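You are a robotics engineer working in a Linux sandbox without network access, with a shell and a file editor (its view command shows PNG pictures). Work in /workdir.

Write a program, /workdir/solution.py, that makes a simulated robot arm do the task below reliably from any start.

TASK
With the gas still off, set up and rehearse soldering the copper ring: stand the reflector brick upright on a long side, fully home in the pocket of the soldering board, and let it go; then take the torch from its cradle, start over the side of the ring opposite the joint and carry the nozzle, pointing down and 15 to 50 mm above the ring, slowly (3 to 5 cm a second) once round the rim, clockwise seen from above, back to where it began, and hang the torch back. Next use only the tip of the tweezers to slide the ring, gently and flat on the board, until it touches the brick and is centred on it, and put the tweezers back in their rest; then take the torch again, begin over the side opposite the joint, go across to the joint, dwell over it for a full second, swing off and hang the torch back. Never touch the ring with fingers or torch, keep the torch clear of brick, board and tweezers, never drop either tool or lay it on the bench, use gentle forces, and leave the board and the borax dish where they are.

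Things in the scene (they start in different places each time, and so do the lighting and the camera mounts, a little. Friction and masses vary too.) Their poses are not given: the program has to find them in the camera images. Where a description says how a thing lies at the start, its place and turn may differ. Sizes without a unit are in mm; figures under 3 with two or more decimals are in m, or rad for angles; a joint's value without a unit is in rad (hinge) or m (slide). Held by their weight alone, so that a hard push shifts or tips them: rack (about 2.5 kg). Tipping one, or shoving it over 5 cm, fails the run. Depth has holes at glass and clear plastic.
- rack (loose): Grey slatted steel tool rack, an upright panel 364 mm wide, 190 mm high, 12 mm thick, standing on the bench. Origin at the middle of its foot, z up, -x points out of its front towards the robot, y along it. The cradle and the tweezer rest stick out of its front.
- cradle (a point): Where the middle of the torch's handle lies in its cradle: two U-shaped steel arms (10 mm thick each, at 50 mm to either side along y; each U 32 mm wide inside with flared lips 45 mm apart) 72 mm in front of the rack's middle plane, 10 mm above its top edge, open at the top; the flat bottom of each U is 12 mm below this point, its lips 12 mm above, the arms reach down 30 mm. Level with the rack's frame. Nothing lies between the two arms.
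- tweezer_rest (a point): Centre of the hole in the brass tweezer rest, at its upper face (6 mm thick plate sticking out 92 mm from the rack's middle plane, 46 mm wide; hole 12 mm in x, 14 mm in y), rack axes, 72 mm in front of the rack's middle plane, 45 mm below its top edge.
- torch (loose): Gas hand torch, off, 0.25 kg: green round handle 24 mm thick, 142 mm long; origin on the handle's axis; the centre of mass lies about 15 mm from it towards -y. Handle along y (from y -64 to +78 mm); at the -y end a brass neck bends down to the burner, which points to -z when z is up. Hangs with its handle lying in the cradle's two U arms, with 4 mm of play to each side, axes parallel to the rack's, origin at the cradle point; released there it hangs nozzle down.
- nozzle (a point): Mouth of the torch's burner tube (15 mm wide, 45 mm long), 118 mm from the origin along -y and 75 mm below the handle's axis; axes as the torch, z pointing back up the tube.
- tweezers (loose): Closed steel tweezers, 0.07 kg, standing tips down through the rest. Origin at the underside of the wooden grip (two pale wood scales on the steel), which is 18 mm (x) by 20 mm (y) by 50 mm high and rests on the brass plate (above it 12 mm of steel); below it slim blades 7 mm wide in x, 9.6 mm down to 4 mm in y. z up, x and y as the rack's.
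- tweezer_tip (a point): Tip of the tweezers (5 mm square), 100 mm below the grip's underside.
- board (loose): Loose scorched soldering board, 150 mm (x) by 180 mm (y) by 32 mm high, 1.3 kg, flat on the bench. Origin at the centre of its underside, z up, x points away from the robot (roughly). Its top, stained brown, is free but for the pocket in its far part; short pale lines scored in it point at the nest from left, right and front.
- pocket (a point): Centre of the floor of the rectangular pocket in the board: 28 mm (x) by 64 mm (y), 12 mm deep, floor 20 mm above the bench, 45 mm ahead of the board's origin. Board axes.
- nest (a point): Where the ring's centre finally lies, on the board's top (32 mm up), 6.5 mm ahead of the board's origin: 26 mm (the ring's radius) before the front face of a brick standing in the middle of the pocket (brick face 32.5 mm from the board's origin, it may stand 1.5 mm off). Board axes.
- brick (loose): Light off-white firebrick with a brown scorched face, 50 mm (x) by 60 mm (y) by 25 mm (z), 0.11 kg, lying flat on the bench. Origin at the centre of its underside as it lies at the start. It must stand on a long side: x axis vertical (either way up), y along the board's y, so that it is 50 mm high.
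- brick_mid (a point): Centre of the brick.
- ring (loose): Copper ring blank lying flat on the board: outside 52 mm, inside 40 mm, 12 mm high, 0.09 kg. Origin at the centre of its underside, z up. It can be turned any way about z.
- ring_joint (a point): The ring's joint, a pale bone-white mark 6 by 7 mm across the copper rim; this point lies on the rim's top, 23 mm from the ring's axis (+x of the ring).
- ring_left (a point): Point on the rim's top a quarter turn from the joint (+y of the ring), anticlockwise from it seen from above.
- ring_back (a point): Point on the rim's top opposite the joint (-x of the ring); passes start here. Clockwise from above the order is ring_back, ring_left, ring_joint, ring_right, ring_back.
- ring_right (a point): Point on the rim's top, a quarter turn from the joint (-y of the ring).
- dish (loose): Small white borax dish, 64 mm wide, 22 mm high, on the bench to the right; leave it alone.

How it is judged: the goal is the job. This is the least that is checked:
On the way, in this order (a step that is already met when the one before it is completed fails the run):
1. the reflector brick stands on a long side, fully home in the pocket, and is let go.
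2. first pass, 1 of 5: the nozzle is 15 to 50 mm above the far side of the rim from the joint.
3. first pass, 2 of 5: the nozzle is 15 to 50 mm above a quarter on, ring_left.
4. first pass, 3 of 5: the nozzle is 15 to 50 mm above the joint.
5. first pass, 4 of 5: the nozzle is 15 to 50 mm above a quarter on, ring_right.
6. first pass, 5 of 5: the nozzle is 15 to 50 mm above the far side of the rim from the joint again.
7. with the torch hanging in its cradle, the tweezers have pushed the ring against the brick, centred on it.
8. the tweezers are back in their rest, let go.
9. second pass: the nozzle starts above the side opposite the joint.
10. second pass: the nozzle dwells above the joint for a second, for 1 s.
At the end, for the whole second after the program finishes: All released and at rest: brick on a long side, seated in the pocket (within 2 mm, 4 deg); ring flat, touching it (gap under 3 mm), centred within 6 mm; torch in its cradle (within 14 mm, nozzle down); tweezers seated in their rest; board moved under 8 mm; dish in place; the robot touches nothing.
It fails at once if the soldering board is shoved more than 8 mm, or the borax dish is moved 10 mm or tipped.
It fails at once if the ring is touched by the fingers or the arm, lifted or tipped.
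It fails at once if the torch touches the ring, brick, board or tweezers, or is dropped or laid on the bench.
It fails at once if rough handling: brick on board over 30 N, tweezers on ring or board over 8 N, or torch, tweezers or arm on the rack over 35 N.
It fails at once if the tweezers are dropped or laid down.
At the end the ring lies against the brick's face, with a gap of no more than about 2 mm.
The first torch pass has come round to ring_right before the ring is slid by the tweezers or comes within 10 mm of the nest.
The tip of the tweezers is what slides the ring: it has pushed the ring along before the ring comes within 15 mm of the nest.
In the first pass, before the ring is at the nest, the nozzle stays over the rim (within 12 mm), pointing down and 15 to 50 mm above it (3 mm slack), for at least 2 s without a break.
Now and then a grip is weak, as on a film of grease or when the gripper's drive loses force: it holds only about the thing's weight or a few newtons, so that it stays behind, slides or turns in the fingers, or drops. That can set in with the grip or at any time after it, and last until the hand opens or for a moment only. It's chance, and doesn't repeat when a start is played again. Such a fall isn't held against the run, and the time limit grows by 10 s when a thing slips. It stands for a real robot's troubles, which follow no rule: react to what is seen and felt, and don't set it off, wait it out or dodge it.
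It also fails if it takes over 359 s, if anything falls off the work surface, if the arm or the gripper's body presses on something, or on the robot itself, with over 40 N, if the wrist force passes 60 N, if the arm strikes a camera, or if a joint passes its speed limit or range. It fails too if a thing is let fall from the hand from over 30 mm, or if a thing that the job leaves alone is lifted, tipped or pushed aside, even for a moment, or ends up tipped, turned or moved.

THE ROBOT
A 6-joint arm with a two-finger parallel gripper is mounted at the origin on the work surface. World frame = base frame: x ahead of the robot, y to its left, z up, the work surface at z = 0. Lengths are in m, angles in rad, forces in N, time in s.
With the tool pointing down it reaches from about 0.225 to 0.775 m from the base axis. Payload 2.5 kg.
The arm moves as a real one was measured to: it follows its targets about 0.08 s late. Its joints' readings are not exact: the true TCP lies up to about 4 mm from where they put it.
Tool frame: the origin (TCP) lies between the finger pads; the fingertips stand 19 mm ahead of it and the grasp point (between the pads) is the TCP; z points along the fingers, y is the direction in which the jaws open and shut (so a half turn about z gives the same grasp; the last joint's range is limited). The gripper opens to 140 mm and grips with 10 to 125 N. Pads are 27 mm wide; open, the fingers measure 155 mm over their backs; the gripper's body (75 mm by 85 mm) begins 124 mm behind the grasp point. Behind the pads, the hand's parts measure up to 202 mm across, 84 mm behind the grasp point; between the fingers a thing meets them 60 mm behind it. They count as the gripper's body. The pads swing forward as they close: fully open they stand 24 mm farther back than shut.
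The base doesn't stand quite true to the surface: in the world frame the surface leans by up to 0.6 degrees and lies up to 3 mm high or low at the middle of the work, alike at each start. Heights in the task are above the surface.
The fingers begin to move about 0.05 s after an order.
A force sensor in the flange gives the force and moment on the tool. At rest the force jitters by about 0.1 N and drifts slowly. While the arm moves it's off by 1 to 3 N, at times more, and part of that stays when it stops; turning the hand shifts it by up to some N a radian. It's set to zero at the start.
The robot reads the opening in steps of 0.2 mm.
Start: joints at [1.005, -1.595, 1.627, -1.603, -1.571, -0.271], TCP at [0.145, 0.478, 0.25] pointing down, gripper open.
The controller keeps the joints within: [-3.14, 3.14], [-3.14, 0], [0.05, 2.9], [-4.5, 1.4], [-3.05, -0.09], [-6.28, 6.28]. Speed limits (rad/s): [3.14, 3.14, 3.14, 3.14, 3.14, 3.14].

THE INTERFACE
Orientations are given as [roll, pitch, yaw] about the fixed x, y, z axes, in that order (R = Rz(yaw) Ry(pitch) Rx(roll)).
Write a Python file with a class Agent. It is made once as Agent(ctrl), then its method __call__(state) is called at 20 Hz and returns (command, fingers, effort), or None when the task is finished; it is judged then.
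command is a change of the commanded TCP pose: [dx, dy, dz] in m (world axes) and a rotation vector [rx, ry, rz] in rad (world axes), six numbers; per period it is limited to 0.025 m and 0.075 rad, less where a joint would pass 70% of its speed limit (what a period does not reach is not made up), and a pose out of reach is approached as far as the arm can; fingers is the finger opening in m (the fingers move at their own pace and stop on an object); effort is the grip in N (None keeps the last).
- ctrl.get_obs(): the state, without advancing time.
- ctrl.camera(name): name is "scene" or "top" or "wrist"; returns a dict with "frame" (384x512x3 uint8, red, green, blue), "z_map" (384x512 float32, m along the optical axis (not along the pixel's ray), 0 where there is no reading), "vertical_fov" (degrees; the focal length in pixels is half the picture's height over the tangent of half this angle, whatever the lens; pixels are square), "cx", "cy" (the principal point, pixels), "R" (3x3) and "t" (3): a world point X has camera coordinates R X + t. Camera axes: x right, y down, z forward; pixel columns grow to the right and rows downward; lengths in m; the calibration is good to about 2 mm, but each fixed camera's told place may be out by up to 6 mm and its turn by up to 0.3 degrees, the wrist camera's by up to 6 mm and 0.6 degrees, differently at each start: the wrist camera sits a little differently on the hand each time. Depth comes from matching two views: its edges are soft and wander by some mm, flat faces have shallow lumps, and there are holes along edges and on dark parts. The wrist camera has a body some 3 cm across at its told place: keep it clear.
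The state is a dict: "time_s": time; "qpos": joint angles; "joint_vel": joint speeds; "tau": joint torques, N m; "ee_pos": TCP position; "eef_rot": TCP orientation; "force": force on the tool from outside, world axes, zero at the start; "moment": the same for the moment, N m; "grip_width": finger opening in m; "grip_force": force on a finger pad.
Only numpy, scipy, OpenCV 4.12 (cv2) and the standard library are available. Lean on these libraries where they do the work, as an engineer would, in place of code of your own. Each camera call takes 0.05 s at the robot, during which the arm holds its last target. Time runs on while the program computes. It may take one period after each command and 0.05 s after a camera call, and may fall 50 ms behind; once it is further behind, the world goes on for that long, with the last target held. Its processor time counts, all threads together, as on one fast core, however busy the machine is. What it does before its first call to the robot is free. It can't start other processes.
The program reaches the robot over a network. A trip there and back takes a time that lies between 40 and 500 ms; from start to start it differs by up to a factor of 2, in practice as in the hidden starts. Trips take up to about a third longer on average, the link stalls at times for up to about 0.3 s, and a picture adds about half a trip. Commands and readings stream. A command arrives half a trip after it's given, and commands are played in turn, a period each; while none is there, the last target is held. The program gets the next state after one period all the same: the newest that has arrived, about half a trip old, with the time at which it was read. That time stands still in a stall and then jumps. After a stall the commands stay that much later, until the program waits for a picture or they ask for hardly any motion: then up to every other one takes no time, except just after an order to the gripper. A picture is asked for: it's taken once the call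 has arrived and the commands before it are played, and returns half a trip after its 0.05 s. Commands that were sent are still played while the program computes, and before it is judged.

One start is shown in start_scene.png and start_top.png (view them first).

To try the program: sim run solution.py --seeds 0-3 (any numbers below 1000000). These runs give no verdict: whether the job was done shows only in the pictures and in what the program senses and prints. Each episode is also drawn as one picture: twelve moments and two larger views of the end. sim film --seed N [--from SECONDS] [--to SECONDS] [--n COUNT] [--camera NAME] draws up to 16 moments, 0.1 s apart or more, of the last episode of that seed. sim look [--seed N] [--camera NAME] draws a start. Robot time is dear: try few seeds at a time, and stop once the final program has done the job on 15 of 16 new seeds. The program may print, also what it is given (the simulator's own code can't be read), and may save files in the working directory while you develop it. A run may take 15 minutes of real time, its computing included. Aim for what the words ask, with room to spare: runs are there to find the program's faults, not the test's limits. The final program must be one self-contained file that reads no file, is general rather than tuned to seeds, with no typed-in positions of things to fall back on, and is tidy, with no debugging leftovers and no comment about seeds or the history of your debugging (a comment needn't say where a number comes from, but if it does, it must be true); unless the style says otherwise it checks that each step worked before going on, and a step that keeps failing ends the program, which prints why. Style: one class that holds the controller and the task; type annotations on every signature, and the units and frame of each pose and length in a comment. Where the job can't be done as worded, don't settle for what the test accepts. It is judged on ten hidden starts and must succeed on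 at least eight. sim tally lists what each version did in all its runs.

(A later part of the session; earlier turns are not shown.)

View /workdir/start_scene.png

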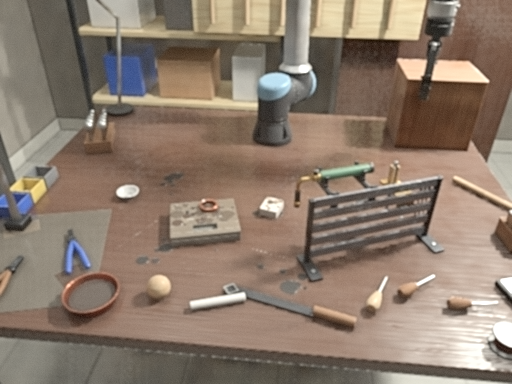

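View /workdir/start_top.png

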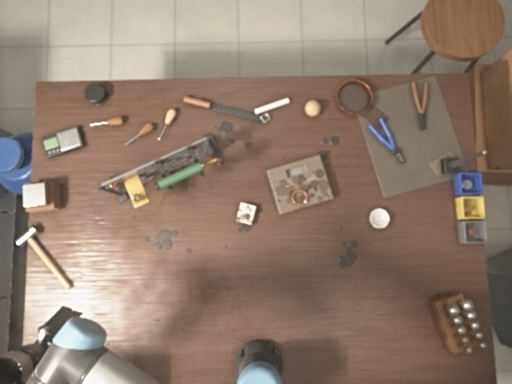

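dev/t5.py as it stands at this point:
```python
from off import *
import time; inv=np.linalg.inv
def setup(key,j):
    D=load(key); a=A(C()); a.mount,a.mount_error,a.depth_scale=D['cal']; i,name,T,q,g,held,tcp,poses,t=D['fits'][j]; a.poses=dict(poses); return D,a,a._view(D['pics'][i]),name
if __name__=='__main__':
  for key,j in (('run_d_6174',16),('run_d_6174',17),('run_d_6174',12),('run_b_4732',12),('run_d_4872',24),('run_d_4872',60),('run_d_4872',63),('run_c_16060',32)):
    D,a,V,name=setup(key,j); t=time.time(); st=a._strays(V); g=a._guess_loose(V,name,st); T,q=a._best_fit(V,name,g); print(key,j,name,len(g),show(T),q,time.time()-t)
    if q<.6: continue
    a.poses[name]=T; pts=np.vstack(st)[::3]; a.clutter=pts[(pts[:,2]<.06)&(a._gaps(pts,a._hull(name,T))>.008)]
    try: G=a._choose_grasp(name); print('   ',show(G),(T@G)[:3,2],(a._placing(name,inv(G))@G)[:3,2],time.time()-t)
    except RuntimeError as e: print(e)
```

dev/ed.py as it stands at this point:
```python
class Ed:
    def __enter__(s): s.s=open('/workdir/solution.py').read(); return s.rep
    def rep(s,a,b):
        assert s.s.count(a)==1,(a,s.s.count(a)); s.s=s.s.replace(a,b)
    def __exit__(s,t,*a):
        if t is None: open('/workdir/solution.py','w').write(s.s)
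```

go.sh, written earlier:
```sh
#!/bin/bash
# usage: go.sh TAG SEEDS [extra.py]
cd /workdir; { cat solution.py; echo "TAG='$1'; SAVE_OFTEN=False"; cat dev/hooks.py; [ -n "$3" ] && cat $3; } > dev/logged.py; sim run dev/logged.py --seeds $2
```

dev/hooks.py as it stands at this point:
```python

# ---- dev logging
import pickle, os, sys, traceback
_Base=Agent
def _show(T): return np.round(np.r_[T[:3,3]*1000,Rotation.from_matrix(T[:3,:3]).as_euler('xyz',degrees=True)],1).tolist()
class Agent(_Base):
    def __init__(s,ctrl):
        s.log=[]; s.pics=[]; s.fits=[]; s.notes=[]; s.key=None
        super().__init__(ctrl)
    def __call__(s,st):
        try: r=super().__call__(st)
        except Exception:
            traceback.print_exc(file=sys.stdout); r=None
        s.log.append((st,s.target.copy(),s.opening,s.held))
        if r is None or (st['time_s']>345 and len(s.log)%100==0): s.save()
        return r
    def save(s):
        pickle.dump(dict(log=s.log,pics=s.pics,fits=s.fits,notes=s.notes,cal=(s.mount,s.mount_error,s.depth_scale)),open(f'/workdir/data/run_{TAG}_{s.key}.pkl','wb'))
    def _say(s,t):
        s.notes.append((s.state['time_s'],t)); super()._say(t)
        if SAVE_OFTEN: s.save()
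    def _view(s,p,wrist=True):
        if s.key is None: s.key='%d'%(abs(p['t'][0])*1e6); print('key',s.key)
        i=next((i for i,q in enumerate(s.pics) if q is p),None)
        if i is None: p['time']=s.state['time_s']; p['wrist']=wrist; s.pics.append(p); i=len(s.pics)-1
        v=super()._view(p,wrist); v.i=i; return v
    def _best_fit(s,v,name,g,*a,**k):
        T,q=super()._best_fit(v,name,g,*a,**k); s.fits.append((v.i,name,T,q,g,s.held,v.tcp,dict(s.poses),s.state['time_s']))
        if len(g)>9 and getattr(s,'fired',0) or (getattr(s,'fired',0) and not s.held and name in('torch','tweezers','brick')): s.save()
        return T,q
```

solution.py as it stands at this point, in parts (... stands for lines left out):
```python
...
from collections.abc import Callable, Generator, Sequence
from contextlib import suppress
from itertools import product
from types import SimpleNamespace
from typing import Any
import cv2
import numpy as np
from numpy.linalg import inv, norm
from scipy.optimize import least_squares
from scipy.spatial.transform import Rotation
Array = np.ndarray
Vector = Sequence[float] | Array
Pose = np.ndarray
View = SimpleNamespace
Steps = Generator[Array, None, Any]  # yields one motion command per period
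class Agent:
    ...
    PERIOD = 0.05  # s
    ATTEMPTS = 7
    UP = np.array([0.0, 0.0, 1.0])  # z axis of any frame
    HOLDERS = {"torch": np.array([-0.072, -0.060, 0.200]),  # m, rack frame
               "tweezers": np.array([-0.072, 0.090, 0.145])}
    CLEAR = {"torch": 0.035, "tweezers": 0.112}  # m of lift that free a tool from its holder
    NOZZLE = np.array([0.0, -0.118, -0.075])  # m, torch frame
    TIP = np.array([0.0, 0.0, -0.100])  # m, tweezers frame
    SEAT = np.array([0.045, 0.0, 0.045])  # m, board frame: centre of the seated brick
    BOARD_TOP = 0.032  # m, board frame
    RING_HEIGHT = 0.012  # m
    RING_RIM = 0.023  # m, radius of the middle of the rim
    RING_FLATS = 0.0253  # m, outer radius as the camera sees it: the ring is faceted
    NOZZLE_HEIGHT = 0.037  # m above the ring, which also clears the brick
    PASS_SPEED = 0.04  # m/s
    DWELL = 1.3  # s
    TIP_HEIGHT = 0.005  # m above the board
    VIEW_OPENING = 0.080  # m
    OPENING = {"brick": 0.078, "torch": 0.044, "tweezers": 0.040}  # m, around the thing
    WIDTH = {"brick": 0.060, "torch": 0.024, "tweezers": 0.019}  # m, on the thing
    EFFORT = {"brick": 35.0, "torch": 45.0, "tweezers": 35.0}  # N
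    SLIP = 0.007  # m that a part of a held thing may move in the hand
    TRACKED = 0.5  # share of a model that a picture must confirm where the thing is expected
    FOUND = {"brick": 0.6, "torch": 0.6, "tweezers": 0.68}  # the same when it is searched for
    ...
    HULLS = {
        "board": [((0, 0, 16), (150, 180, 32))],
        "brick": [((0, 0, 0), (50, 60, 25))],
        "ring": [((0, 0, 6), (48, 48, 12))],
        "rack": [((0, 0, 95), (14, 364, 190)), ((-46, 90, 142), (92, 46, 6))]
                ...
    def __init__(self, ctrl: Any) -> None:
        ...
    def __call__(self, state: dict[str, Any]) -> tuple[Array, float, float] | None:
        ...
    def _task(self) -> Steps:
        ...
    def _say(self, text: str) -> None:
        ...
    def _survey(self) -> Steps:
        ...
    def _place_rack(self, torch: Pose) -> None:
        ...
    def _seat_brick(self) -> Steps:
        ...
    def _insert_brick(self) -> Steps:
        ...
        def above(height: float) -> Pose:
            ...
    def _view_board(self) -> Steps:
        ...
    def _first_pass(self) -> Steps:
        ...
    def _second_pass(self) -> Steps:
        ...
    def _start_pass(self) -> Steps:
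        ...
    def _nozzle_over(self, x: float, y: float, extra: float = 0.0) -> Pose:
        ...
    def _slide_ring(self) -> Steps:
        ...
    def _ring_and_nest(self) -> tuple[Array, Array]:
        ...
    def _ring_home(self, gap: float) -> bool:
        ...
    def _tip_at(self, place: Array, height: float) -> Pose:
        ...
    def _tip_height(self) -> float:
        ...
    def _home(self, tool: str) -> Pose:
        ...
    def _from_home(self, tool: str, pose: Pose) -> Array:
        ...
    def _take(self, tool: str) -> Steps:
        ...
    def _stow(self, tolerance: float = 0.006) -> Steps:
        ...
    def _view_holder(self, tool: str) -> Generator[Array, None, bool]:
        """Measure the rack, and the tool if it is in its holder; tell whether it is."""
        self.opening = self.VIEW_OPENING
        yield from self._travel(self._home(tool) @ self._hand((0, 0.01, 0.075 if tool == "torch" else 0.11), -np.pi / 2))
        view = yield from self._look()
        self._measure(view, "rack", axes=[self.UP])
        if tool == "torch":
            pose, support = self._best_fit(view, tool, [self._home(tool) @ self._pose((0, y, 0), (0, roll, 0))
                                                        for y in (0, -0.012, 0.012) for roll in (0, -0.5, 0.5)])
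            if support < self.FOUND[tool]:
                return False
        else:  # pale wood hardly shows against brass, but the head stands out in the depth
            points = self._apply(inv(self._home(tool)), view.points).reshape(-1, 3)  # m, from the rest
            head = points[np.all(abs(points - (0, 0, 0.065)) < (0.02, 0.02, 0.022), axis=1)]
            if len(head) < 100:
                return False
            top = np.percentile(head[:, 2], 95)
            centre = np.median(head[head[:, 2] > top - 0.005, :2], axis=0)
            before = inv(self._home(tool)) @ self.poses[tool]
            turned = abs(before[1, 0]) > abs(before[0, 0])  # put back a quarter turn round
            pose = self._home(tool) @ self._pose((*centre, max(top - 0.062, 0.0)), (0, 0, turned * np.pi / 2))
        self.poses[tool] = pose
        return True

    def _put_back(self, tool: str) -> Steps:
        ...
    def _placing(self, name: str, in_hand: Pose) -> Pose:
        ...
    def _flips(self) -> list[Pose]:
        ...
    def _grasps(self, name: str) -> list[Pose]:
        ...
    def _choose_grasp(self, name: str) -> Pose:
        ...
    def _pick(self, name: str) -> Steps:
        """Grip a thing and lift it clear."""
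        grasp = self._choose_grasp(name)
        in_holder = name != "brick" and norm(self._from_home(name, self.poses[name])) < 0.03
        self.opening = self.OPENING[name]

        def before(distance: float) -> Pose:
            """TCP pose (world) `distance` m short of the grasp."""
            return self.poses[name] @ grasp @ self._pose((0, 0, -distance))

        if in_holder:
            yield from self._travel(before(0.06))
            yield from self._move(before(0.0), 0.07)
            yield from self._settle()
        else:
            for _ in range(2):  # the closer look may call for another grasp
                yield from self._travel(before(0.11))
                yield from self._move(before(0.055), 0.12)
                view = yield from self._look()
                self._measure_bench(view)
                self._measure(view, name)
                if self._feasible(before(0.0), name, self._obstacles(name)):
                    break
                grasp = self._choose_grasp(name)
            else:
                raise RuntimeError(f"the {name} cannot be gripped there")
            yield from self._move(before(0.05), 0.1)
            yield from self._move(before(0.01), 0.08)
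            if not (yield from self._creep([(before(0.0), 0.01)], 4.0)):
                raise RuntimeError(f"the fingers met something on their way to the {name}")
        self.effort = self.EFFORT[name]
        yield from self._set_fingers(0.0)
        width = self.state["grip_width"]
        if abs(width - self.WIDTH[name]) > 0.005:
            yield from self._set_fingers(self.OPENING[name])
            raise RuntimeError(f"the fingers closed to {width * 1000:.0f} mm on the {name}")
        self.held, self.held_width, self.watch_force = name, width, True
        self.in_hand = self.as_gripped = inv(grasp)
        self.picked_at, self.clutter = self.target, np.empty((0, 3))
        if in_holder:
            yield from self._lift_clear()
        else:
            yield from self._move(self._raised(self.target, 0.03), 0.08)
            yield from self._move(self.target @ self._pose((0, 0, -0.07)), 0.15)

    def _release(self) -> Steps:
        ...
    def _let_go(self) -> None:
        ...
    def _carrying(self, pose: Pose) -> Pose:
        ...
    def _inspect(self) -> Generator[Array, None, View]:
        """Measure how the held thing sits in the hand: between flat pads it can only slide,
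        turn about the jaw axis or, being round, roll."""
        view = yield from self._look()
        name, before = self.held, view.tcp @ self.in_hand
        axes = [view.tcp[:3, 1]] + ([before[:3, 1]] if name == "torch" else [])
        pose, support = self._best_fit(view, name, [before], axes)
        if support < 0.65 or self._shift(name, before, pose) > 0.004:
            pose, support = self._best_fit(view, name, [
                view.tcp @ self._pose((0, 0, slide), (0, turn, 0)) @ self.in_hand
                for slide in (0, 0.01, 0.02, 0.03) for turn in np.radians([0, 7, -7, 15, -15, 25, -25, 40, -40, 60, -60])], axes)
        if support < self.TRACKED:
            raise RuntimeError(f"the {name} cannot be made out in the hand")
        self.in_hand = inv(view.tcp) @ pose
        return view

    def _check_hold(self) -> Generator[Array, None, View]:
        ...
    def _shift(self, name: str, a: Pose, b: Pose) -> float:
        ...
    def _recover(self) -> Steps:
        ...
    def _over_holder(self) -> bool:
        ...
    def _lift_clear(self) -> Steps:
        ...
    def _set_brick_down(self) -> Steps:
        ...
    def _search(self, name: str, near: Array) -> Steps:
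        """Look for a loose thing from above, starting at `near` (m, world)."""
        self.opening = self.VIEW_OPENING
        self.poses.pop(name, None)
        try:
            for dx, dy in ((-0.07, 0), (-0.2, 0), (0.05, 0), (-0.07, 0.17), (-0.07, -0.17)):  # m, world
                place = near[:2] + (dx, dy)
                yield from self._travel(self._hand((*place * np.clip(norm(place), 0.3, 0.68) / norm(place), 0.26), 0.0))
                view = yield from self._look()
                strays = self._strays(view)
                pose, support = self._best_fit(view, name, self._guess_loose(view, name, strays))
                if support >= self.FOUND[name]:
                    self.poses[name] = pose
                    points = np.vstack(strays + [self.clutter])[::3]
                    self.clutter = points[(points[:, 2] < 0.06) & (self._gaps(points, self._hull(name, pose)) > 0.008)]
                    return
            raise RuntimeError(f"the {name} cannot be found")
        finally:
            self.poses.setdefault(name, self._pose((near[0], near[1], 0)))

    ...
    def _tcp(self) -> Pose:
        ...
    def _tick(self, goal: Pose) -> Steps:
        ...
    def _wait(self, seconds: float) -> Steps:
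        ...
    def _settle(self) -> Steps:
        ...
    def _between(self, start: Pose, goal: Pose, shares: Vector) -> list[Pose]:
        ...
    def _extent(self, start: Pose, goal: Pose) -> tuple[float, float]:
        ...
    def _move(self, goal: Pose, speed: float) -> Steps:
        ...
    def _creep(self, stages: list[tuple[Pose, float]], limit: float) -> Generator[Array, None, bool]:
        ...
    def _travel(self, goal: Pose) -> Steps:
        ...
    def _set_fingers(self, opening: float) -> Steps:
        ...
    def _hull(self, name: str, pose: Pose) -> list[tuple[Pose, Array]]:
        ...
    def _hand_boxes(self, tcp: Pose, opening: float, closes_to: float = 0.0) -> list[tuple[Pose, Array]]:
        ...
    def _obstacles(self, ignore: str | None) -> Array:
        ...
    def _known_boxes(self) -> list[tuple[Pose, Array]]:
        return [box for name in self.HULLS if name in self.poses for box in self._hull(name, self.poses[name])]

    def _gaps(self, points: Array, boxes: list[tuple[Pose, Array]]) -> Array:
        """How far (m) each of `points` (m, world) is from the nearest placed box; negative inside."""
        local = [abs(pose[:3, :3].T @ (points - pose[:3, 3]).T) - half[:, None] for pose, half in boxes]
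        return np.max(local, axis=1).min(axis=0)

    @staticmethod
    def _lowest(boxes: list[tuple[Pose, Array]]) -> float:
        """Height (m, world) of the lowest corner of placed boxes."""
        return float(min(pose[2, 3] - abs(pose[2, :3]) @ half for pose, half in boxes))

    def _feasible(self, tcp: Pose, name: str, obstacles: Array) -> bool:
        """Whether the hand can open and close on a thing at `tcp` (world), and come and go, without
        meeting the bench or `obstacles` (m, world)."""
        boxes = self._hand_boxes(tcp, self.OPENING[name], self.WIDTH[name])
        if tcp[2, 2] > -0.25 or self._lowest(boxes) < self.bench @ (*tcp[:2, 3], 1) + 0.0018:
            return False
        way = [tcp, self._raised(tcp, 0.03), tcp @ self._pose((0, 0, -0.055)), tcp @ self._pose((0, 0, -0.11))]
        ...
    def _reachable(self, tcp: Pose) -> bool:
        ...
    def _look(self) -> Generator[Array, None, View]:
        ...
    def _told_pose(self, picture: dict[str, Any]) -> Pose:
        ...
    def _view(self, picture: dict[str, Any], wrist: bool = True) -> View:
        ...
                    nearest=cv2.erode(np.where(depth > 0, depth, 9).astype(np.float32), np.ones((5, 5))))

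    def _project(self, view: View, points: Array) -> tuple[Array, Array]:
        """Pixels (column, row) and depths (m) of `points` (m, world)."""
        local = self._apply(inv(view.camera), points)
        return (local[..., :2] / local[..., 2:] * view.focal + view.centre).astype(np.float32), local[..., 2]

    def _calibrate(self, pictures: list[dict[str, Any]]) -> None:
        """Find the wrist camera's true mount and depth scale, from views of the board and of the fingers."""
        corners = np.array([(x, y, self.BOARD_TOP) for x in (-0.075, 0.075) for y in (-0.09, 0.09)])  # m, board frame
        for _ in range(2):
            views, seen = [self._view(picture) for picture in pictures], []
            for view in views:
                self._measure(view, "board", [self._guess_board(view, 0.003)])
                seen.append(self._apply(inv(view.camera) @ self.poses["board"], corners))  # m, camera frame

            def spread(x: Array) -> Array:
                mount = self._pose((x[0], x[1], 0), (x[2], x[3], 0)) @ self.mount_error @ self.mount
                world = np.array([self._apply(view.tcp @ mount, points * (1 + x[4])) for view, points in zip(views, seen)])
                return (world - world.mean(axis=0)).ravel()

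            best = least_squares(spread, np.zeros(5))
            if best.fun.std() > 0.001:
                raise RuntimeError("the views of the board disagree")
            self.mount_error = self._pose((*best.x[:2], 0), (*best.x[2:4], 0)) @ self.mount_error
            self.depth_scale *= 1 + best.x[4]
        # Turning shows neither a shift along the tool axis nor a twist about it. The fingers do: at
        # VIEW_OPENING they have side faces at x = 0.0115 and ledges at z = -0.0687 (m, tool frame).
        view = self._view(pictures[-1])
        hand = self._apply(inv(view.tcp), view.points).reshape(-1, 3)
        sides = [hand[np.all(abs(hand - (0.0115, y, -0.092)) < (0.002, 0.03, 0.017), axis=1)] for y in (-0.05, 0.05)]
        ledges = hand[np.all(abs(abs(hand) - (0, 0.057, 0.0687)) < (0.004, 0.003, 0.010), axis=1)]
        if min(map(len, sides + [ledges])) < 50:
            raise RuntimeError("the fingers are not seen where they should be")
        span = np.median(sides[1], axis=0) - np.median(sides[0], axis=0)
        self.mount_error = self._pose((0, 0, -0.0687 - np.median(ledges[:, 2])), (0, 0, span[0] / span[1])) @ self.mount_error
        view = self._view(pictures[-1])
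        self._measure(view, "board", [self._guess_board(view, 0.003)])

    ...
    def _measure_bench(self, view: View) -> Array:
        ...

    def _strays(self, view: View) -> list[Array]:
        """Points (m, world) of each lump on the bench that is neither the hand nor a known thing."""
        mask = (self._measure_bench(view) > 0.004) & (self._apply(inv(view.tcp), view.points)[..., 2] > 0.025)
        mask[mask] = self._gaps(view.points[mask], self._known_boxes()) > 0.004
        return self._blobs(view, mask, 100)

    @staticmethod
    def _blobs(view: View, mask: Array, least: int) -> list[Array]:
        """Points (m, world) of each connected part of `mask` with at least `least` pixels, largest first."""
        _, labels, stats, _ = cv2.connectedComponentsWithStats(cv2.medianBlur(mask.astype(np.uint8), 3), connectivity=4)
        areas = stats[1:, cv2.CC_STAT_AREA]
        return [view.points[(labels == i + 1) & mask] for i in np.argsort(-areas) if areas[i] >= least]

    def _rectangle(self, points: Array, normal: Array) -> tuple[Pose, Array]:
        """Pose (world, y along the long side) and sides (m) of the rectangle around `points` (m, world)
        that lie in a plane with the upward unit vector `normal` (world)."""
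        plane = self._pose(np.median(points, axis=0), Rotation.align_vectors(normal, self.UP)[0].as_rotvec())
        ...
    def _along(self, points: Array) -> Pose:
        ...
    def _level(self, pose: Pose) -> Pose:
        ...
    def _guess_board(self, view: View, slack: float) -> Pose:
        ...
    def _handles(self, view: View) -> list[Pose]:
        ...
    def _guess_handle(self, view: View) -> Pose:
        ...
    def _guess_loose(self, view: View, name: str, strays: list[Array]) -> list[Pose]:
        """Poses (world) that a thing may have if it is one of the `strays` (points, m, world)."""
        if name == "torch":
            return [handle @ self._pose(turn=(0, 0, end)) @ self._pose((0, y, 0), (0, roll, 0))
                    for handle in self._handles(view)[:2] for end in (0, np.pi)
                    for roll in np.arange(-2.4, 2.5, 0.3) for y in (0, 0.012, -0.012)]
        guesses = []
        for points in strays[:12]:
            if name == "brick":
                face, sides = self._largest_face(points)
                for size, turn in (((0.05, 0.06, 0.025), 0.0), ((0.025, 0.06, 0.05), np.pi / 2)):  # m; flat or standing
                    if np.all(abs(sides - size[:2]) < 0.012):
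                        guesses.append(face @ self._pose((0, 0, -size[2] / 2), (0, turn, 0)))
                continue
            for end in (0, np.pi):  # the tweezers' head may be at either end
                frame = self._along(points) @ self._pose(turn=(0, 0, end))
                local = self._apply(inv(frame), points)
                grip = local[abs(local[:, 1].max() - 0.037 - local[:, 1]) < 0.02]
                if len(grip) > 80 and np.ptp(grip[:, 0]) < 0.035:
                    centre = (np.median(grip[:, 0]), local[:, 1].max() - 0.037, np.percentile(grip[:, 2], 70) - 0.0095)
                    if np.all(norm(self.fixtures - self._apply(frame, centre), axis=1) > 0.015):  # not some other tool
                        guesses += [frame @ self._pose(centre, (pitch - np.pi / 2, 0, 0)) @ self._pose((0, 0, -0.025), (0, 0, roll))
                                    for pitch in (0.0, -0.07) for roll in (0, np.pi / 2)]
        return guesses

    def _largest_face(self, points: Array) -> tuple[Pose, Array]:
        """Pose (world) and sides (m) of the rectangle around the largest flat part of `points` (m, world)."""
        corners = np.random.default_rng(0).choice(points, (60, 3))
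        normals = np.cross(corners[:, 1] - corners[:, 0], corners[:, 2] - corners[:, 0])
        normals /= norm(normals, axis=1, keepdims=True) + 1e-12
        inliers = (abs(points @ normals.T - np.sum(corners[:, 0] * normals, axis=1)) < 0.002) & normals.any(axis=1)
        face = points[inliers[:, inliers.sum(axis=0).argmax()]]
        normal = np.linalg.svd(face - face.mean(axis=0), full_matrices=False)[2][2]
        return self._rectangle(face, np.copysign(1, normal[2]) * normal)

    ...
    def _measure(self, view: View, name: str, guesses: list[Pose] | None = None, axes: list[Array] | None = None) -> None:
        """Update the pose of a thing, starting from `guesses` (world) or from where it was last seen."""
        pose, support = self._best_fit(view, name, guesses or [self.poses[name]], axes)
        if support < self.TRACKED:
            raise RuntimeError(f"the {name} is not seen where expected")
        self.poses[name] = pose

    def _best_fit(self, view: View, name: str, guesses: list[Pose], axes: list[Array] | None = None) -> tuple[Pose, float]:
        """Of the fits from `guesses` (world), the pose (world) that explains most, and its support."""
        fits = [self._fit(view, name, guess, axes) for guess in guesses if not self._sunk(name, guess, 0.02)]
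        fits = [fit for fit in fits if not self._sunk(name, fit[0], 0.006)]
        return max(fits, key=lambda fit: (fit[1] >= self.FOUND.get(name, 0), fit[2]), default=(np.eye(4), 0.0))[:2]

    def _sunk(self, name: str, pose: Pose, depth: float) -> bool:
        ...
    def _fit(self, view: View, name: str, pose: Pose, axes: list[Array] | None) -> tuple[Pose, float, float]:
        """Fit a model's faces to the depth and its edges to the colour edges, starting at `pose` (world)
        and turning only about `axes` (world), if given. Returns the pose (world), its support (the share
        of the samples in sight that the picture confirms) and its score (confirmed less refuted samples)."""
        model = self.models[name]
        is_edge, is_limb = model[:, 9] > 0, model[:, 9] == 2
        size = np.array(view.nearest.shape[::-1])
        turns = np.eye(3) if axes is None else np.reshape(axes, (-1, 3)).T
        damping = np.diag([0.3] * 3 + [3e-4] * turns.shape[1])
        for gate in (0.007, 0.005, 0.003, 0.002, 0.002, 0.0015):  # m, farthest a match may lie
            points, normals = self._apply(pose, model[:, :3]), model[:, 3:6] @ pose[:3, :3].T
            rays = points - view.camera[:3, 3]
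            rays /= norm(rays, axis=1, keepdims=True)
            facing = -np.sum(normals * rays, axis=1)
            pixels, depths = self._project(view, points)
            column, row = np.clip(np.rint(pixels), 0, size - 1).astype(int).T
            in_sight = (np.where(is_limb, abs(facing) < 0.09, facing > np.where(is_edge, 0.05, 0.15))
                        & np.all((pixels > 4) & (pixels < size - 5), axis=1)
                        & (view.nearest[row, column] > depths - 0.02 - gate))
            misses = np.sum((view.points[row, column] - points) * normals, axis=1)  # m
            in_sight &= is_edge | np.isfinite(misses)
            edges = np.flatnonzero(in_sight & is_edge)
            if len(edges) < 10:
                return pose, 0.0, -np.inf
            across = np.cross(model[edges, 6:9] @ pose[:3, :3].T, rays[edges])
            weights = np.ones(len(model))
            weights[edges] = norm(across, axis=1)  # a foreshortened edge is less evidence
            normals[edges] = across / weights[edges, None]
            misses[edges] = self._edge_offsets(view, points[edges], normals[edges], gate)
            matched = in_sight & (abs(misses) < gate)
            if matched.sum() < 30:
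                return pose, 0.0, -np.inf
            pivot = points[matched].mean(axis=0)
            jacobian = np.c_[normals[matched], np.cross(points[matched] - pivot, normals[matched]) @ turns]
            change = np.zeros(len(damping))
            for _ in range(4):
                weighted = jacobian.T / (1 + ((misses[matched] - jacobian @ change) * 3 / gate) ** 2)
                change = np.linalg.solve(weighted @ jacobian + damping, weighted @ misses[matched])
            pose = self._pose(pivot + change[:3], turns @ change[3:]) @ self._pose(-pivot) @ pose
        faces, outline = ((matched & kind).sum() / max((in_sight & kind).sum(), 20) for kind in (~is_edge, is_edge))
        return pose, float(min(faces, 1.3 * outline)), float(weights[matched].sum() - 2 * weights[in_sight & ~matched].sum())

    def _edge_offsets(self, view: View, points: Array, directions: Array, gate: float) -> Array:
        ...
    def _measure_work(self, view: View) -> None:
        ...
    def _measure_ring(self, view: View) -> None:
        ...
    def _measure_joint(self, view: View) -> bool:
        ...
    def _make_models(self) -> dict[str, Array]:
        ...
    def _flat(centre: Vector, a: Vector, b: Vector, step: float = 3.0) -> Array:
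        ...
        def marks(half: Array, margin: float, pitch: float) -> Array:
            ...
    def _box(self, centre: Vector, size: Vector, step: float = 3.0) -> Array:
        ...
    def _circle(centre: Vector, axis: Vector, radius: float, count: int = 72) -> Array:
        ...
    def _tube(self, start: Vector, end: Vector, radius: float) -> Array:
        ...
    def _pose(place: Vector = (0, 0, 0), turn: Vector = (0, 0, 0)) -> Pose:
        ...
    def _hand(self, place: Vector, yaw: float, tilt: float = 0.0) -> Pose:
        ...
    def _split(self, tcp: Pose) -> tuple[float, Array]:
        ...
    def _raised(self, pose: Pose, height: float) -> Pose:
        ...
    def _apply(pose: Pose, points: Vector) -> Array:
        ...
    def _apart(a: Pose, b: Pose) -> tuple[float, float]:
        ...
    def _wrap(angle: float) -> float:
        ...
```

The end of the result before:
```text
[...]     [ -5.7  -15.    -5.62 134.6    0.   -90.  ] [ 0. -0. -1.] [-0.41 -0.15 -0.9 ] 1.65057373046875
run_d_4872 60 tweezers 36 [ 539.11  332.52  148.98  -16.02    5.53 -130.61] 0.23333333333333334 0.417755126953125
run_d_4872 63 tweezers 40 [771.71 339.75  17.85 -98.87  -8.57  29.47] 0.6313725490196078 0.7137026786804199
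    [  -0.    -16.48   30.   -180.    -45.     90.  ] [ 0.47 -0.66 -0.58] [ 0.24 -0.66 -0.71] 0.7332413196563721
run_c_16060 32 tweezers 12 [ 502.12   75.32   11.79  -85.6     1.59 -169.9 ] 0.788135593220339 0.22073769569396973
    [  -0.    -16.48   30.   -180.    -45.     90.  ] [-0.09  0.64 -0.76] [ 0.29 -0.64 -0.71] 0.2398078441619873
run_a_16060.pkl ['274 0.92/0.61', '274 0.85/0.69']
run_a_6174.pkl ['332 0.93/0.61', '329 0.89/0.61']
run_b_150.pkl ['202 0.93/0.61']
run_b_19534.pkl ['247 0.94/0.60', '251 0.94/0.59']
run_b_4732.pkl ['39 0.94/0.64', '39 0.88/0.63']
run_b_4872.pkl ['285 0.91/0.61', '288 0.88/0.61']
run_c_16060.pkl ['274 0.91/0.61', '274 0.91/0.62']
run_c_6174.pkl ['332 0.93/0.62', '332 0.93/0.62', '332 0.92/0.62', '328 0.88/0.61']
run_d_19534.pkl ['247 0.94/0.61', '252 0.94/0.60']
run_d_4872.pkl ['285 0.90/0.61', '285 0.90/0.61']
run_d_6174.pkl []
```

```bash
cd /workdir/dev; cat > t7.py <<'EOF'
from t5 import *
D,a,V,name=setup('run_d_4872',24); st=a._strays(V); g=a._guess_loose(V,name,st)
fits=sorted([a._fit(V,name,x,None) for x in g],key=lambda f:-f[2]); 
for f in fits[:14]: print(show(f[0]),f[1:])
ims=[overlay(a,V,name,fits[0][0],size=300),overlay(a,V,name,D['fits'][24][2],size=300)]
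print(a._fit(V,name,D['fits'][24][2],None))
V=a._view(D['pics'][14]); ims.append(overlay(a,V,name,D['fits'][26][2],size=300))
sheet(ims,s=620)
EOF
python3 t7.py
```

View /workdir/pics/a.png

```text
[592.48 187.04 201.24  -0.26 -45.4   21.61] (0.8412698412698413, 217.67439860375288)
[592.49 187.06 201.22  -0.09 -31.64  21.42] (0.8364312267657993, 216.41717795161043)
[592.48 187.12 201.13   0.15 -14.59  21.34] (0.8296296296296296, 211.35411588815538)
[592.47 187.12 201.1    0.32 -62.44  21.17] (0.8252788104089219, 206.06163921787402)
[592.45 187.14 201.06   0.13  -0.51  21.46] (0.8198529411764706, 202.12044340818562)
[ 592.54  187.07  201.06  179.75  -44.66 -158.36] (0.8115942028985508, 201.38939469324083)
[ 592.46  187.1   201.18 -179.66  -67.88 -158.97] (0.8158844765342961, 197.07463032446316)
[ 592.45  187.15  201.23 -176.66  -87.85 -162.  ] (0.822463768115942, 195.19989034133997)
[587.96 198.59 201.28   0.37 -62.82  20.98] (0.7610921501706485, 189.64394856322147)
[ 592.45  187.09  201.14  179.85   44.85 -158.72] (0.8192307692307692, 188.93118313834503)
[588.07 198.37 201.12   0.09 -49.65  21.32] (0.7721088435374149, 175.50067745500547)
[588.   198.57 201.15   0.1  -14.53  21.31] (0.7721088435374149, 175.2967515004137)
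[ 592.45  187.11  201.09  179.82  -59.15 -158.38] (0.7927272727272727, 173.42631966367134)
[ 587.97  198.74  201.33 -179.83  -67.15 -158.77] (0.7541528239202658, 171.19880124507867)
(array([[ 0.26, -0.36, -0.89,  0.59],
       [ 0.11,  0.93, -0.35,  0.19],
       [ 0.96, -0.  ,  0.29,  0.2 ],
       [ 0.  ,  0.  ,  0.  ,  1.  ]]), 0.8529411764705882, 230.68348998845255)
```

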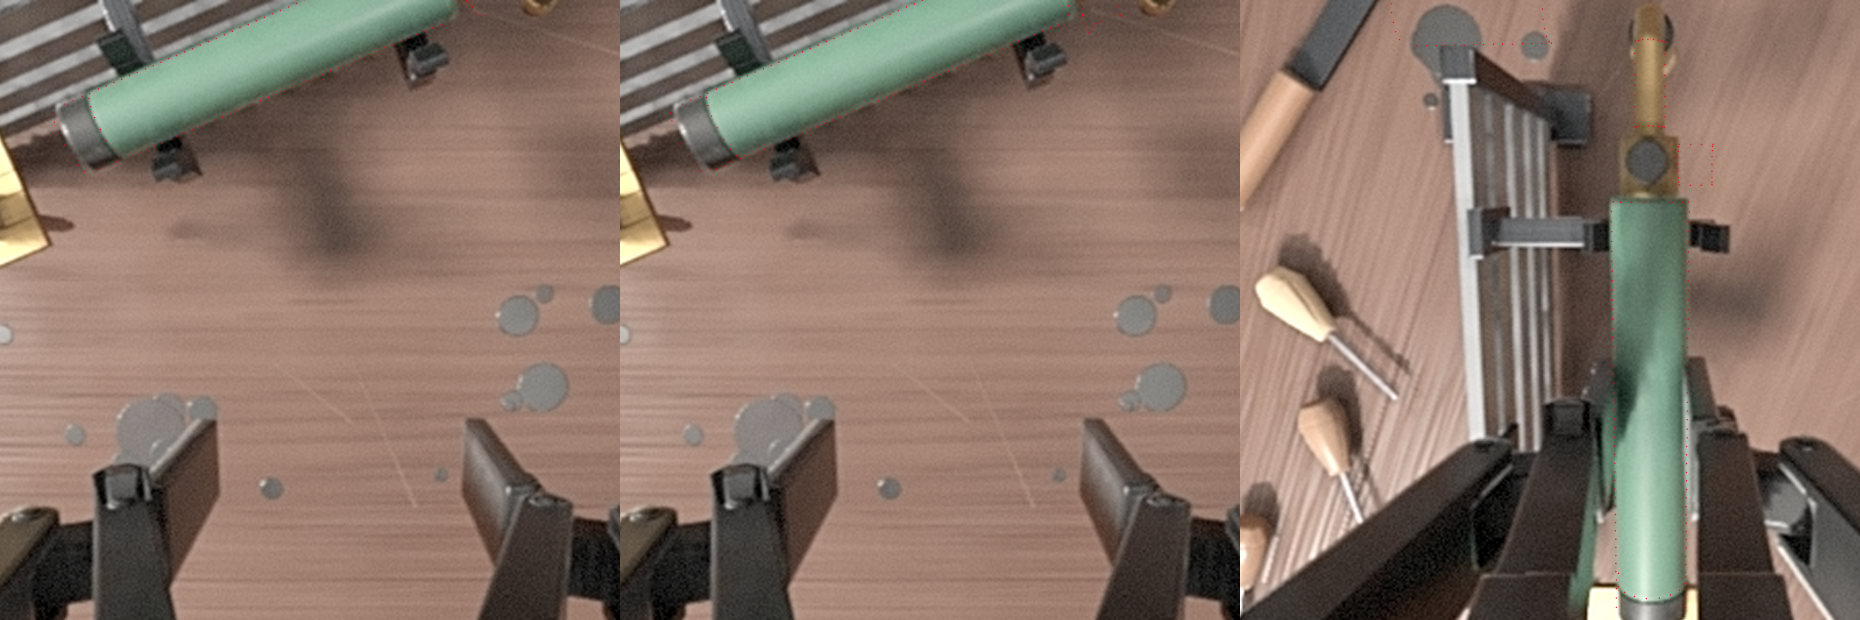

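```bash
cd /workdir/dev; python3 - <<'EOF'
from ed import Ed
with Ed() as rep:
    S=lambda: rep.__self__.s
    def span(a,b): i=S().index(a); return S()[i:S().index(b,i)]
    rep(span('''            pose, support = self._best_fit(view, tool, [self._home''','            if support < self.FOUND[tool]'),
'''            pose, support = self._best_fit(view, tool, [
                guess for y in (0, -0.012, 0.012) for guess in self._rolled(tool, self._home(tool) @ self._pose((0, y, 0)), 1.6)])
''')
    rep('''                self._measure(view, name)
                if self._feasible(before(0.0), name, self._obstacles(name)):
''','''                rough = self.poses[name]
                self._measure(view, name, self._rolled(name, rough, np.pi))
                if self._shift(name, rough, self.poses[name]) < 0.015 and self._feasible(before(0.0), name, self._obstacles(name)):
''')
    rep('for _ in range(2):  # the closer','for _ in range(3):  # the closer')
    rep(span('        if support < 0.65 or','        if support < self.TRACKED'),'''        if support < (0.8 if name == "torch" else 0.7) or self._shift(name, before, pose) > 0.004:
            slides, turns = (0, 0.008, 0.016, 0.026), np.radians([0, 7, -7, 15, -15, 25, -25, 40, -40, 60, -60])  # m, rad
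            guesses = [view.tcp @ self._pose((0, 0, slide), (0, turn, 0)) @ self.in_hand for slide in slides for turn in turns]
            pose, support = self._best_fit(view, name, guesses + self._rolled(name, pose if support else before, np.pi), axes)
''')
    rep(span('''            for dx, dy in ((-0.07, 0)''','            raise RuntimeError(f"the {name} cannot be found'),'''            places = [near[:2] + offset for offset in ((0, 0), (-0.13, 0), (0.12, 0), (0, 0.17), (0, -0.17))]  # m, world
            for _ in range(len(places)):
                place = places.pop(0) - (0.07, 0)  # m, world; puts the camera rather than the fingers there
                yield from self._travel(self._hand((*place * np.clip(norm(place), 0.3, 0.68) / norm(place), 0.26), 0.0))
                view = yield from self._look()
                strays = self._strays(view)
                pose, support = self._best_fit(view, name, self._guess_loose(view, name, strays))
                whole = self._in_frame(view, self._project(view, self._apply(pose, self.shells[name]))[0]).all()
                if support >= self.FOUND[name] and whole:
                    self.poses[name] = pose
                    points = np.vstack(strays + [self.clutter])[::3]
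                    self.clutter = points[(points[:, 2] < 0.06) & (self._gaps(points, self._hull(name, pose)) > 0.008)]
                    return
                if support >= self.TRACKED and norm(pose[:2, 3] - place - (0.07, 0)) > 0.03:
                    places.insert(0, pose[:2, 3])
''')
    rep(span('''            return [handle @ self._pose(turn=(0, 0, end))''','        guesses = []'),'''            return [guess for handle in self._handles(view)[:2] for end in (0, np.pi) for y in (0, 0.012, -0.012)
                    for guess in self._rolled(name, handle @ self._pose((0, y, 0), (0, 0, end)), 2.5)]
''')
    rep('''    def _largest_face(''','''    def _rolled(self, name: str, pose: Pose, limit: float) -> list[Pose]:
        """`pose` (world) and, as its round handle hides how the torch is rolled, its rolls of up to `limit` rad."""
        count = int(limit / 0.3) if name == "torch" else 0
        return [pose @ self._pose(turn=(0, 0.3 * step, 0)) for step in range(-count, count + 1)]

    def _largest_face(''')
    rep('''    def _calibrate(''','''    @staticmethod
    def _in_frame(view: View, pixels: Array) -> Array:
        """Which `pixels` (column, row) lie well inside the picture."""
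        return np.all((pixels > 4) & (pixels < np.array(view.nearest.shape[::-1]) - 5), axis=1)

    def _calibrate(''')
    rep('''                        & np.all((pixels > 4) & (pixels < size - 5), axis=1)
                        & (view''','''                        & self._in_frame(view, pixels) & (view''')
EOF
cat > t8.py <<'EOF'
from t5 import *
import glob
for f in sorted(glob.glob('/workdir/data/run_[bcd]_*.pkl')):
    key=f[14:-4]; D=load(key); seen=set()
    for j,x in enumerate(D['fits']):
        if x[0] in seen or j<12 or x[1] not in('torch','tweezers'): continue
        seen.add(x[0]); a=A(C()) if 'a' not in globals() else a; a.mount,a.mount_error,a.depth_scale=D['cal']; a.poses=dict(x[7]); V=a._view(D['pics'][x[0]]); name=x[1]
        if x[5]==name and (j%3==0 or (key,j)==('run_d_4872',25)):
            ih=inv(V.tcp)@x[2]; t=time.time()
            g=[V.tcp@a._pose((0,0,s),(0,u,0))@ih for s in(0,.008,.016,.026) for u in np.radians([0,7,-7,15,-15,25,-25,40,-40,60,-60])]+a._rolled(name,x[2],np.pi)
            T,q=a._best_fit(V,name,g,[V.tcp[:3,1]]+([x[2][:3,1]] if name=='torch' else [])); print(key,j,name,'hand shift %.1f q %.2f/%.2f t %.1f'%(a._shift(name,T,x[2])*1000,q,x[3],time.time()-t),show(inv(V.tcp)@T))
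        elif x[5] is None and name=='torch' and len(x[4])==9 and j%2:
            t=time.time(); H=a._home(name); T,q=a._best_fit(V,name,[g for y in(0,-.012,.012) for g in a._rolled(name,H@a._pose((0,y,0)),1.6)]); print(key,j,'holder',show(inv(H)@T),'%.2f %.1f'%(q,time.time()-t))
EOF
python3 t8.py
```

```text
run_b_150 24 torch hand shift 1.5 q 0.91/0.87 t 1.0 [ -15.5     0.04   -7.62 -179.94   -2.17  -90.62]
run_b_150 29 holder [-1.04  1.21  0.46 -0.17 -0.95  0.42] 0.78 0.6
run_b_150 33 tweezers hand shift 0.0 q 0.81/0.81 t 0.5 [  -0.46    0.05   29.7  -179.98    0.    -90.  ]
run_b_150 45 tweezers hand shift 0.0 q 0.79/0.79 t 0.5 [ -0.47  -0.11  29.86 179.94   0.   -90.  ]
run_b_19534 33 torch hand shift 1.8 q 0.91/0.84 t 1.0 [ -15.05   -0.12   -7.7  -179.79   -2.28  -90.4 ]
run_b_19534 37 holder [-0.51  1.43  0.58 -0.13 -0.34  0.19] 0.77 0.6
run_b_19534 45 tweezers hand shift 0.0 q 0.79/0.79 t 0.5 [ -0.27  -0.29  30.91 179.51   0.   -90.  ]
run_b_19534 61 holder [-0.57  1.41  0.71 -0.21  0.16  0.07] 0.77 0.6
run_b_19534 63 torch hand shift 1.0 q 0.90/0.86 t 1.0 [-14.72  -0.16  -7.59 179.91  -0.76 -90.43]
run_b_19534 66 torch hand shift 1.5 q 0.92/0.87 t 1.1 [ -15.11    0.06   -7.53 -179.86   -0.98  -90.5 ]
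run_b_19534 69 holder [-0.54  0.89  0.63 -0.26 -0.39  0.14] 0.80 0.6
run_b_4732 23 holder [ 0.63  0.52  0.42 -0.18  0.03  0.08] 0.80 0.6
run_b_4732 24 torch hand shift 0.8 q 0.91/0.88 t 1.0 [-14.3   -0.37  -7.57 179.92  -0.09 -89.69]
run_b_4732 27 torch hand shift 1.1 q 0.90/0.84 t 1.0 [-13.99  -0.39  -7.45 179.95   0.09 -89.62]
run_b_4732 33 tweezers hand shift 0.1 q 0.77/0.76 t 0.5 [ -0.04  -0.02  30.67 179.99   0.   -90.  ]
run_b_4732 42 tweezers hand shift 0.0 q 0.81/0.81 t 0.5 [ -0.16  -0.02  30.75 179.91   0.   -90.  ]
run_b_4732 57 torch hand shift 0.7 q 0.89/0.86 t 1.0 [ -14.73   -0.3    -7.61 -179.94   -0.51  -89.72]
run_b_4732 61 holder [-0.83  1.48  0.55 -0.43 -0.16  0.18] 0.81 0.6
run_b_4872 24 torch hand shift 1.1 q 0.92/0.86 t 1.0 [-14.84  -0.01  -7.6  179.85  -1.29 -90.52]
run_b_4872 29 holder [-0.69  1.03  0.36 -0.05 -0.52  0.12] 0.80 0.6
run_b_4872 33 tweezers hand shift 0.1 q 0.82/0.81 t 0.5 [ -0.48  -0.    31.24 179.49   0.   -90.  ]
run_b_4872 45 tweezers hand shift 0.1 q 0.79/0.78 t 0.5 [ -0.36  -0.03  31.29 179.58   0.   -90.  ]
run_b_4872 53 holder [-0.77  0.96  0.31  0.02 -0.56  0.2 ] 0.81 0.6
run_b_4872 54 torch hand shift 0.1 q 0.88/0.88 t 1.1 [-14.64   0.    -7.45 179.86  -0.34 -90.  ]
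run_b_4872 57 torch hand shift 1.1 q 0.92/0.88 t 1.1 [-15.     0.1   -7.46 179.78  -1.05 -90.41]
run_c_16060 24 torch hand shift 5.6 q 0.93/0.86 t 1.1 [-15.26   0.37  -7.59 179.83   2.06 -90.9 ]
run_c_16060 29 holder [-0.44 -0.61  0.59 -0.03  0.95  0.3 ] 0.77 0.6
run_c_16060 48 tweezers hand shift 0.2 q 0.60/0.61 t 0.5 [  -3.58    1.19   30.36 -179.4     0.    -90.  ]
run_c_16060 60 tweezers hand shift 7.5 q 0.53/0.41 t 0.5 [  -4.43   -5.49   30.31 -177.88    0.    -90.  ]
run_c_16060 66 tweezers hand shift 66.7 q 0.24/0.58 t 0.5 [ -18.95    0.28   50.63 -149.84    0.    -90.  ]
run_c_16060 72 tweezers hand shift 9.7 q 0.50/0.45 t 0.5 [  -4.75   -5.56   30.47 -177.11    0.    -90.  ]
run_c_6174 24 torch hand shift 1.4 q 0.92/0.87 t 1.2 [-14.81   0.25  -6.96 179.82  -1.46 -90.46]
run_c_6174 27 holder [-0.14  1.67  0.57 -0.11 -0.21 -0.12] 0.78 0.6
run_c_6174 33 torch hand shift 0.5 q 0.87/0.87 t 1.1 [-14.21   0.13  -6.88 179.98  -0.66 -90.14]
run_c_6174 37 holder [-0.18  1.68  0.38 -0.25 -0.42 -0.03] 0.78 0.6
run_c_6174 45 torch hand shift 0.2 q 0.89/0.87 t 1.0 [-14.78  -0.06  -7.41 179.92  -0.62 -90.02]
run_c_6174 49 holder [-0.39  1.54  0.54 -0.31 -0.19  0.01] 0.78 0.6
run_c_6174 51 tweezers hand shift 0.0 q 0.84/0.84 t 0.5 [ -0.79  -0.19  30.35 179.58   0.   -90.  ]
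run_c_6174 60 tweezers hand shift 0.0 q 0.80/0.80 t 0.5 [ -0.88   0.29  30.7  179.75   0.   -90.  ]
run_c_6174 71 holder [-0.13  1.61  0.4  -0.23  0.31  0.08] 0.76 0.6
run_c_6174 72 torch hand shift 0.1 q 0.89/0.89 t 1.1 [-14.1   -0.02  -7.36 179.93  -0.61 -89.96]
run_c_6174 75 torch hand shift 0.8 q 0.89/0.87 t 1.0 [-14.8    0.19  -7.47 179.9   -0.84 -90.21]
run_d_19534 24 torch hand shift 0.6 q 0.92/0.86 t 1.0 [-15.11  -0.2   -7.58 179.8   -1.44 -89.77]
run_d_19534 29 holder [-0.8   1.26  0.27 -0.17 -0.71  0.25] 0.80 0.6
run_d_19534 36 tweezers hand shift 8.7 q 0.82/0.71 t 0.5 [  -0.42   -0.23   36.01 -178.96    0.    -90.  ]
run_d_19534 42 tweezers hand shift 0.1 q 0.82/0.81 t 0.5 [ -0.78  -0.13  30.76 179.42   0.   -90.  ]
run_d_19534 51 tweezers hand shift 0.2 q 0.81/0.79 t 0.5 [ -0.86  -0.22  30.78 179.4    0.   -90.  ]
run_d_19534 63 torch hand shift 0.8 q 0.86/0.86 t 1.1 [ -13.95   -0.28   -7.48 -179.92   -0.25  -89.68]
run_d_4872 25 torch hand shift 87.3 q 0.90/0.75 t 1.0 [   0.43   -0.16   10.41 -179.84   -0.18  -89.98]
run_d_4872 29 holder [ -3.17 -17.14   1.03   0.17   4.89  -0.43] 0.81 0.6
run_d_4872 30 torch hand shift 0.4 q 0.92/0.89 t 1.0 [  -0.76   -0.19   -7.76 -179.95   -6.19  -90.2 ]
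run_d_4872 33 holder [-0.87  0.75  0.79 -0.12  0.72  0.33] 0.80 0.6
run_d_4872 39 torch hand shift 1.0 q 0.87/0.87 t 1.0 [ -14.48   -0.47   -7.58 -179.84   -0.64  -89.58]
run_d_4872 42 torch hand shift 0.8 q 0.90/0.86 t 1.0 [ -14.99   -0.09   -7.44 -179.97   -0.63  -90.38]
run_d_4872 45 holder [-0.75  0.89  0.72 -0.15 -0.36  0.09] 0.83 0.6
```

```bash
cd /workdir/dev; python3 - <<'EOF'
from ed import Ed
with Ed() as rep:
    rep("key=lambda fit: (fit[1] >= self.FOUND.get(name, 0), fit[2]), default=(np.eye(4), 0.0))[:2]","default=(np.eye(4), 0.0),\n                   key=lambda fit: (fit[1] >= self.FOUND.get(name, 0), fit[1] >= self.TRACKED, fit[2]))[:2]")
    rep('''self._best_fit(view, name, [before], axes)
        if support < (0.8 if name == "torch" else 0.7)''','''self._best_fit(view, name, [before, self._raised(before, -0.008)], axes)
        if support < (0.8 if name == "torch" else 0.75)''')
s=open('inject.py').read()
s+='''    def _say(s,t):
        super()._say(t)
        if t.startswith(STOP.get(s.key,'#')) and t.endswith('done'): s.steps=iter(())
'''
open('inject.py','w').write(s)
EOF
cat > d1.py <<'EOF'
DROPS={'6174':[('brick',6.3,7),('torch',3.4,7)],'16060':[('torch',9.0,7)],'19534':[('brick',3.0,7),('tweezers',7,9)],'4872':[('brick',8.2,7),('tweezers',2.3,8)]}
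STOP={'6174':'first pass','16060':'hang the torch','19534':'put the tw','4872':'put the tw'}
EOF
cat inject.py d1.py > x.py; cd ..; time dev/go.sh e 0-3 dev/x.py
```

```text
seed 0: stopped at 73.69 s: the force at the wrist passed 60 N (73.69 s, 1.91 s of it while the program computed)
  peaks (forces smoothed over 0.04 s; joint_speed as a share of its limit): {'wrist_N': 60.94, 'joint_speed': 0.5}
  printed:
    key 6174
    [ 14.8 s] survey the bench: done
       INJECT brick 32.4 [ 0.544 -0.216  0.1  ]
    [ 33.1 s] seat the brick: the grip on the brick went weak
    [ 33.3 s] seat the brick: the brick slipped
    [ 33.3 s] the brick left the hand
    [ 61.9 s] seat the brick: done
    [ 70.7 s] first pass: the torch moved in the hand
       INJECT torch 72.9 [0.568 0.165 0.228]
seed 1: ran (156.7 s, 7.07 s of it while the program computed)
  peaks (forces smoothed over 0.04 s; joint_speed as a share of its limit): {'wrist_N': 11.98, 'joint_speed': 0.44}
  printed:
    key 16060
    [ 16.0 s] survey the bench: done
    [ 43.7 s] seat the brick: done
    [ 51.9 s] first pass: the grip on the torch went weak
       INJECT torch 60.6 [ 0.377 -0.115  0.155]
    [ 61.2 s] first pass: the torch slipped
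    [ 61.7 s] the torch left the hand
    [ 72.4 s] picking up the torch: not properly in the holder
    [ 94.0 s] picking up the torch: not properly in the holder
    [118.5 s] first pass: the grip on the torch went weak
    [143.3 s] first pass: done
    [154.7 s] hang the torch: done
seed 2: ran (161.27 s, 4.07 s of it while the program computed)
  peaks (forces smoothed over 0.04 s; joint_speed as a share of its limit): {'wrist_N': 11.01, 'joint_speed': 0.55}
  printed:
    key 19534
    [ 16.4 s] survey the bench: done
       INJECT brick 30.9 [ 0.475 -0.01   0.14 ]
    [ 31.6 s] seat the brick: the brick slipped
    [ 32.3 s] the brick left the hand
    [ 60.2 s] seat the brick: done
    [ 81.2 s] first pass: done
    [ 92.2 s] hang the torch: done
       INJECT tweezers 105.2 [ 0.501 -0.101  0.216]
    [106.1 s] slide the ring: the tweezers slipped
    [106.7 s] slide the ring: the tweezers cannot be made out in the hand
    [107.2 s] slide the ring: the tweezers slipped
    [107.2 s] the tweezers left the hand
    [121.4 s] slide the ring: the tweezers cannot be found
    [133.9 s] slide the ring: the tweezers cannot be found
    [146.8 s] slide the ring: the tweezers cannot be found
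    [159.6 s] slide the ring: the tweezers cannot be found
    [159.6 s] giving up: 'slide the ring' failed 7 times
seed 3: ran (169.4 s, 2.03 s of it while the program computed)
  peaks (forces smoothed over 0.04 s; joint_speed as a share of its limit): {'wrist_N': 11.56, 'joint_speed': 0.54}
  printed:
    key 4872
    [ 16.4 s] survey the bench: done
       INJECT brick 36.7 [ 0.583 -0.129  0.076]
    [ 37.3 s] seat the brick: the brick slipped
    [ 37.5 s] seat the brick: the brick slipped
    [ 79.1 s] seat the brick: done
    [100.8 s] first pass: done
    [112.2 s] hang the torch: done
       INJECT tweezers 120.5 [0.537 0.324 0.29 ]
    [121.5 s] slide the ring: the grip on the tweezers went weak
    [122.0 s] the tweezers left the hand
    [151.9 s] slide the ring: done
    [167.7 s] put the tweezers back: done
seed 0 drawn, picture: /workdir/pics/film_28_0.png
seed 1 drawn, picture: /workdir/pics/film_28_1.png
seed 2 drawn, picture: /workdir/pics/film_28_2.png
seed 3 drawn, picture: /workdir/pics/film_28_3.png
4 run

real	3m28.403s
user	0m0.048s
sys	0m0.005s
```

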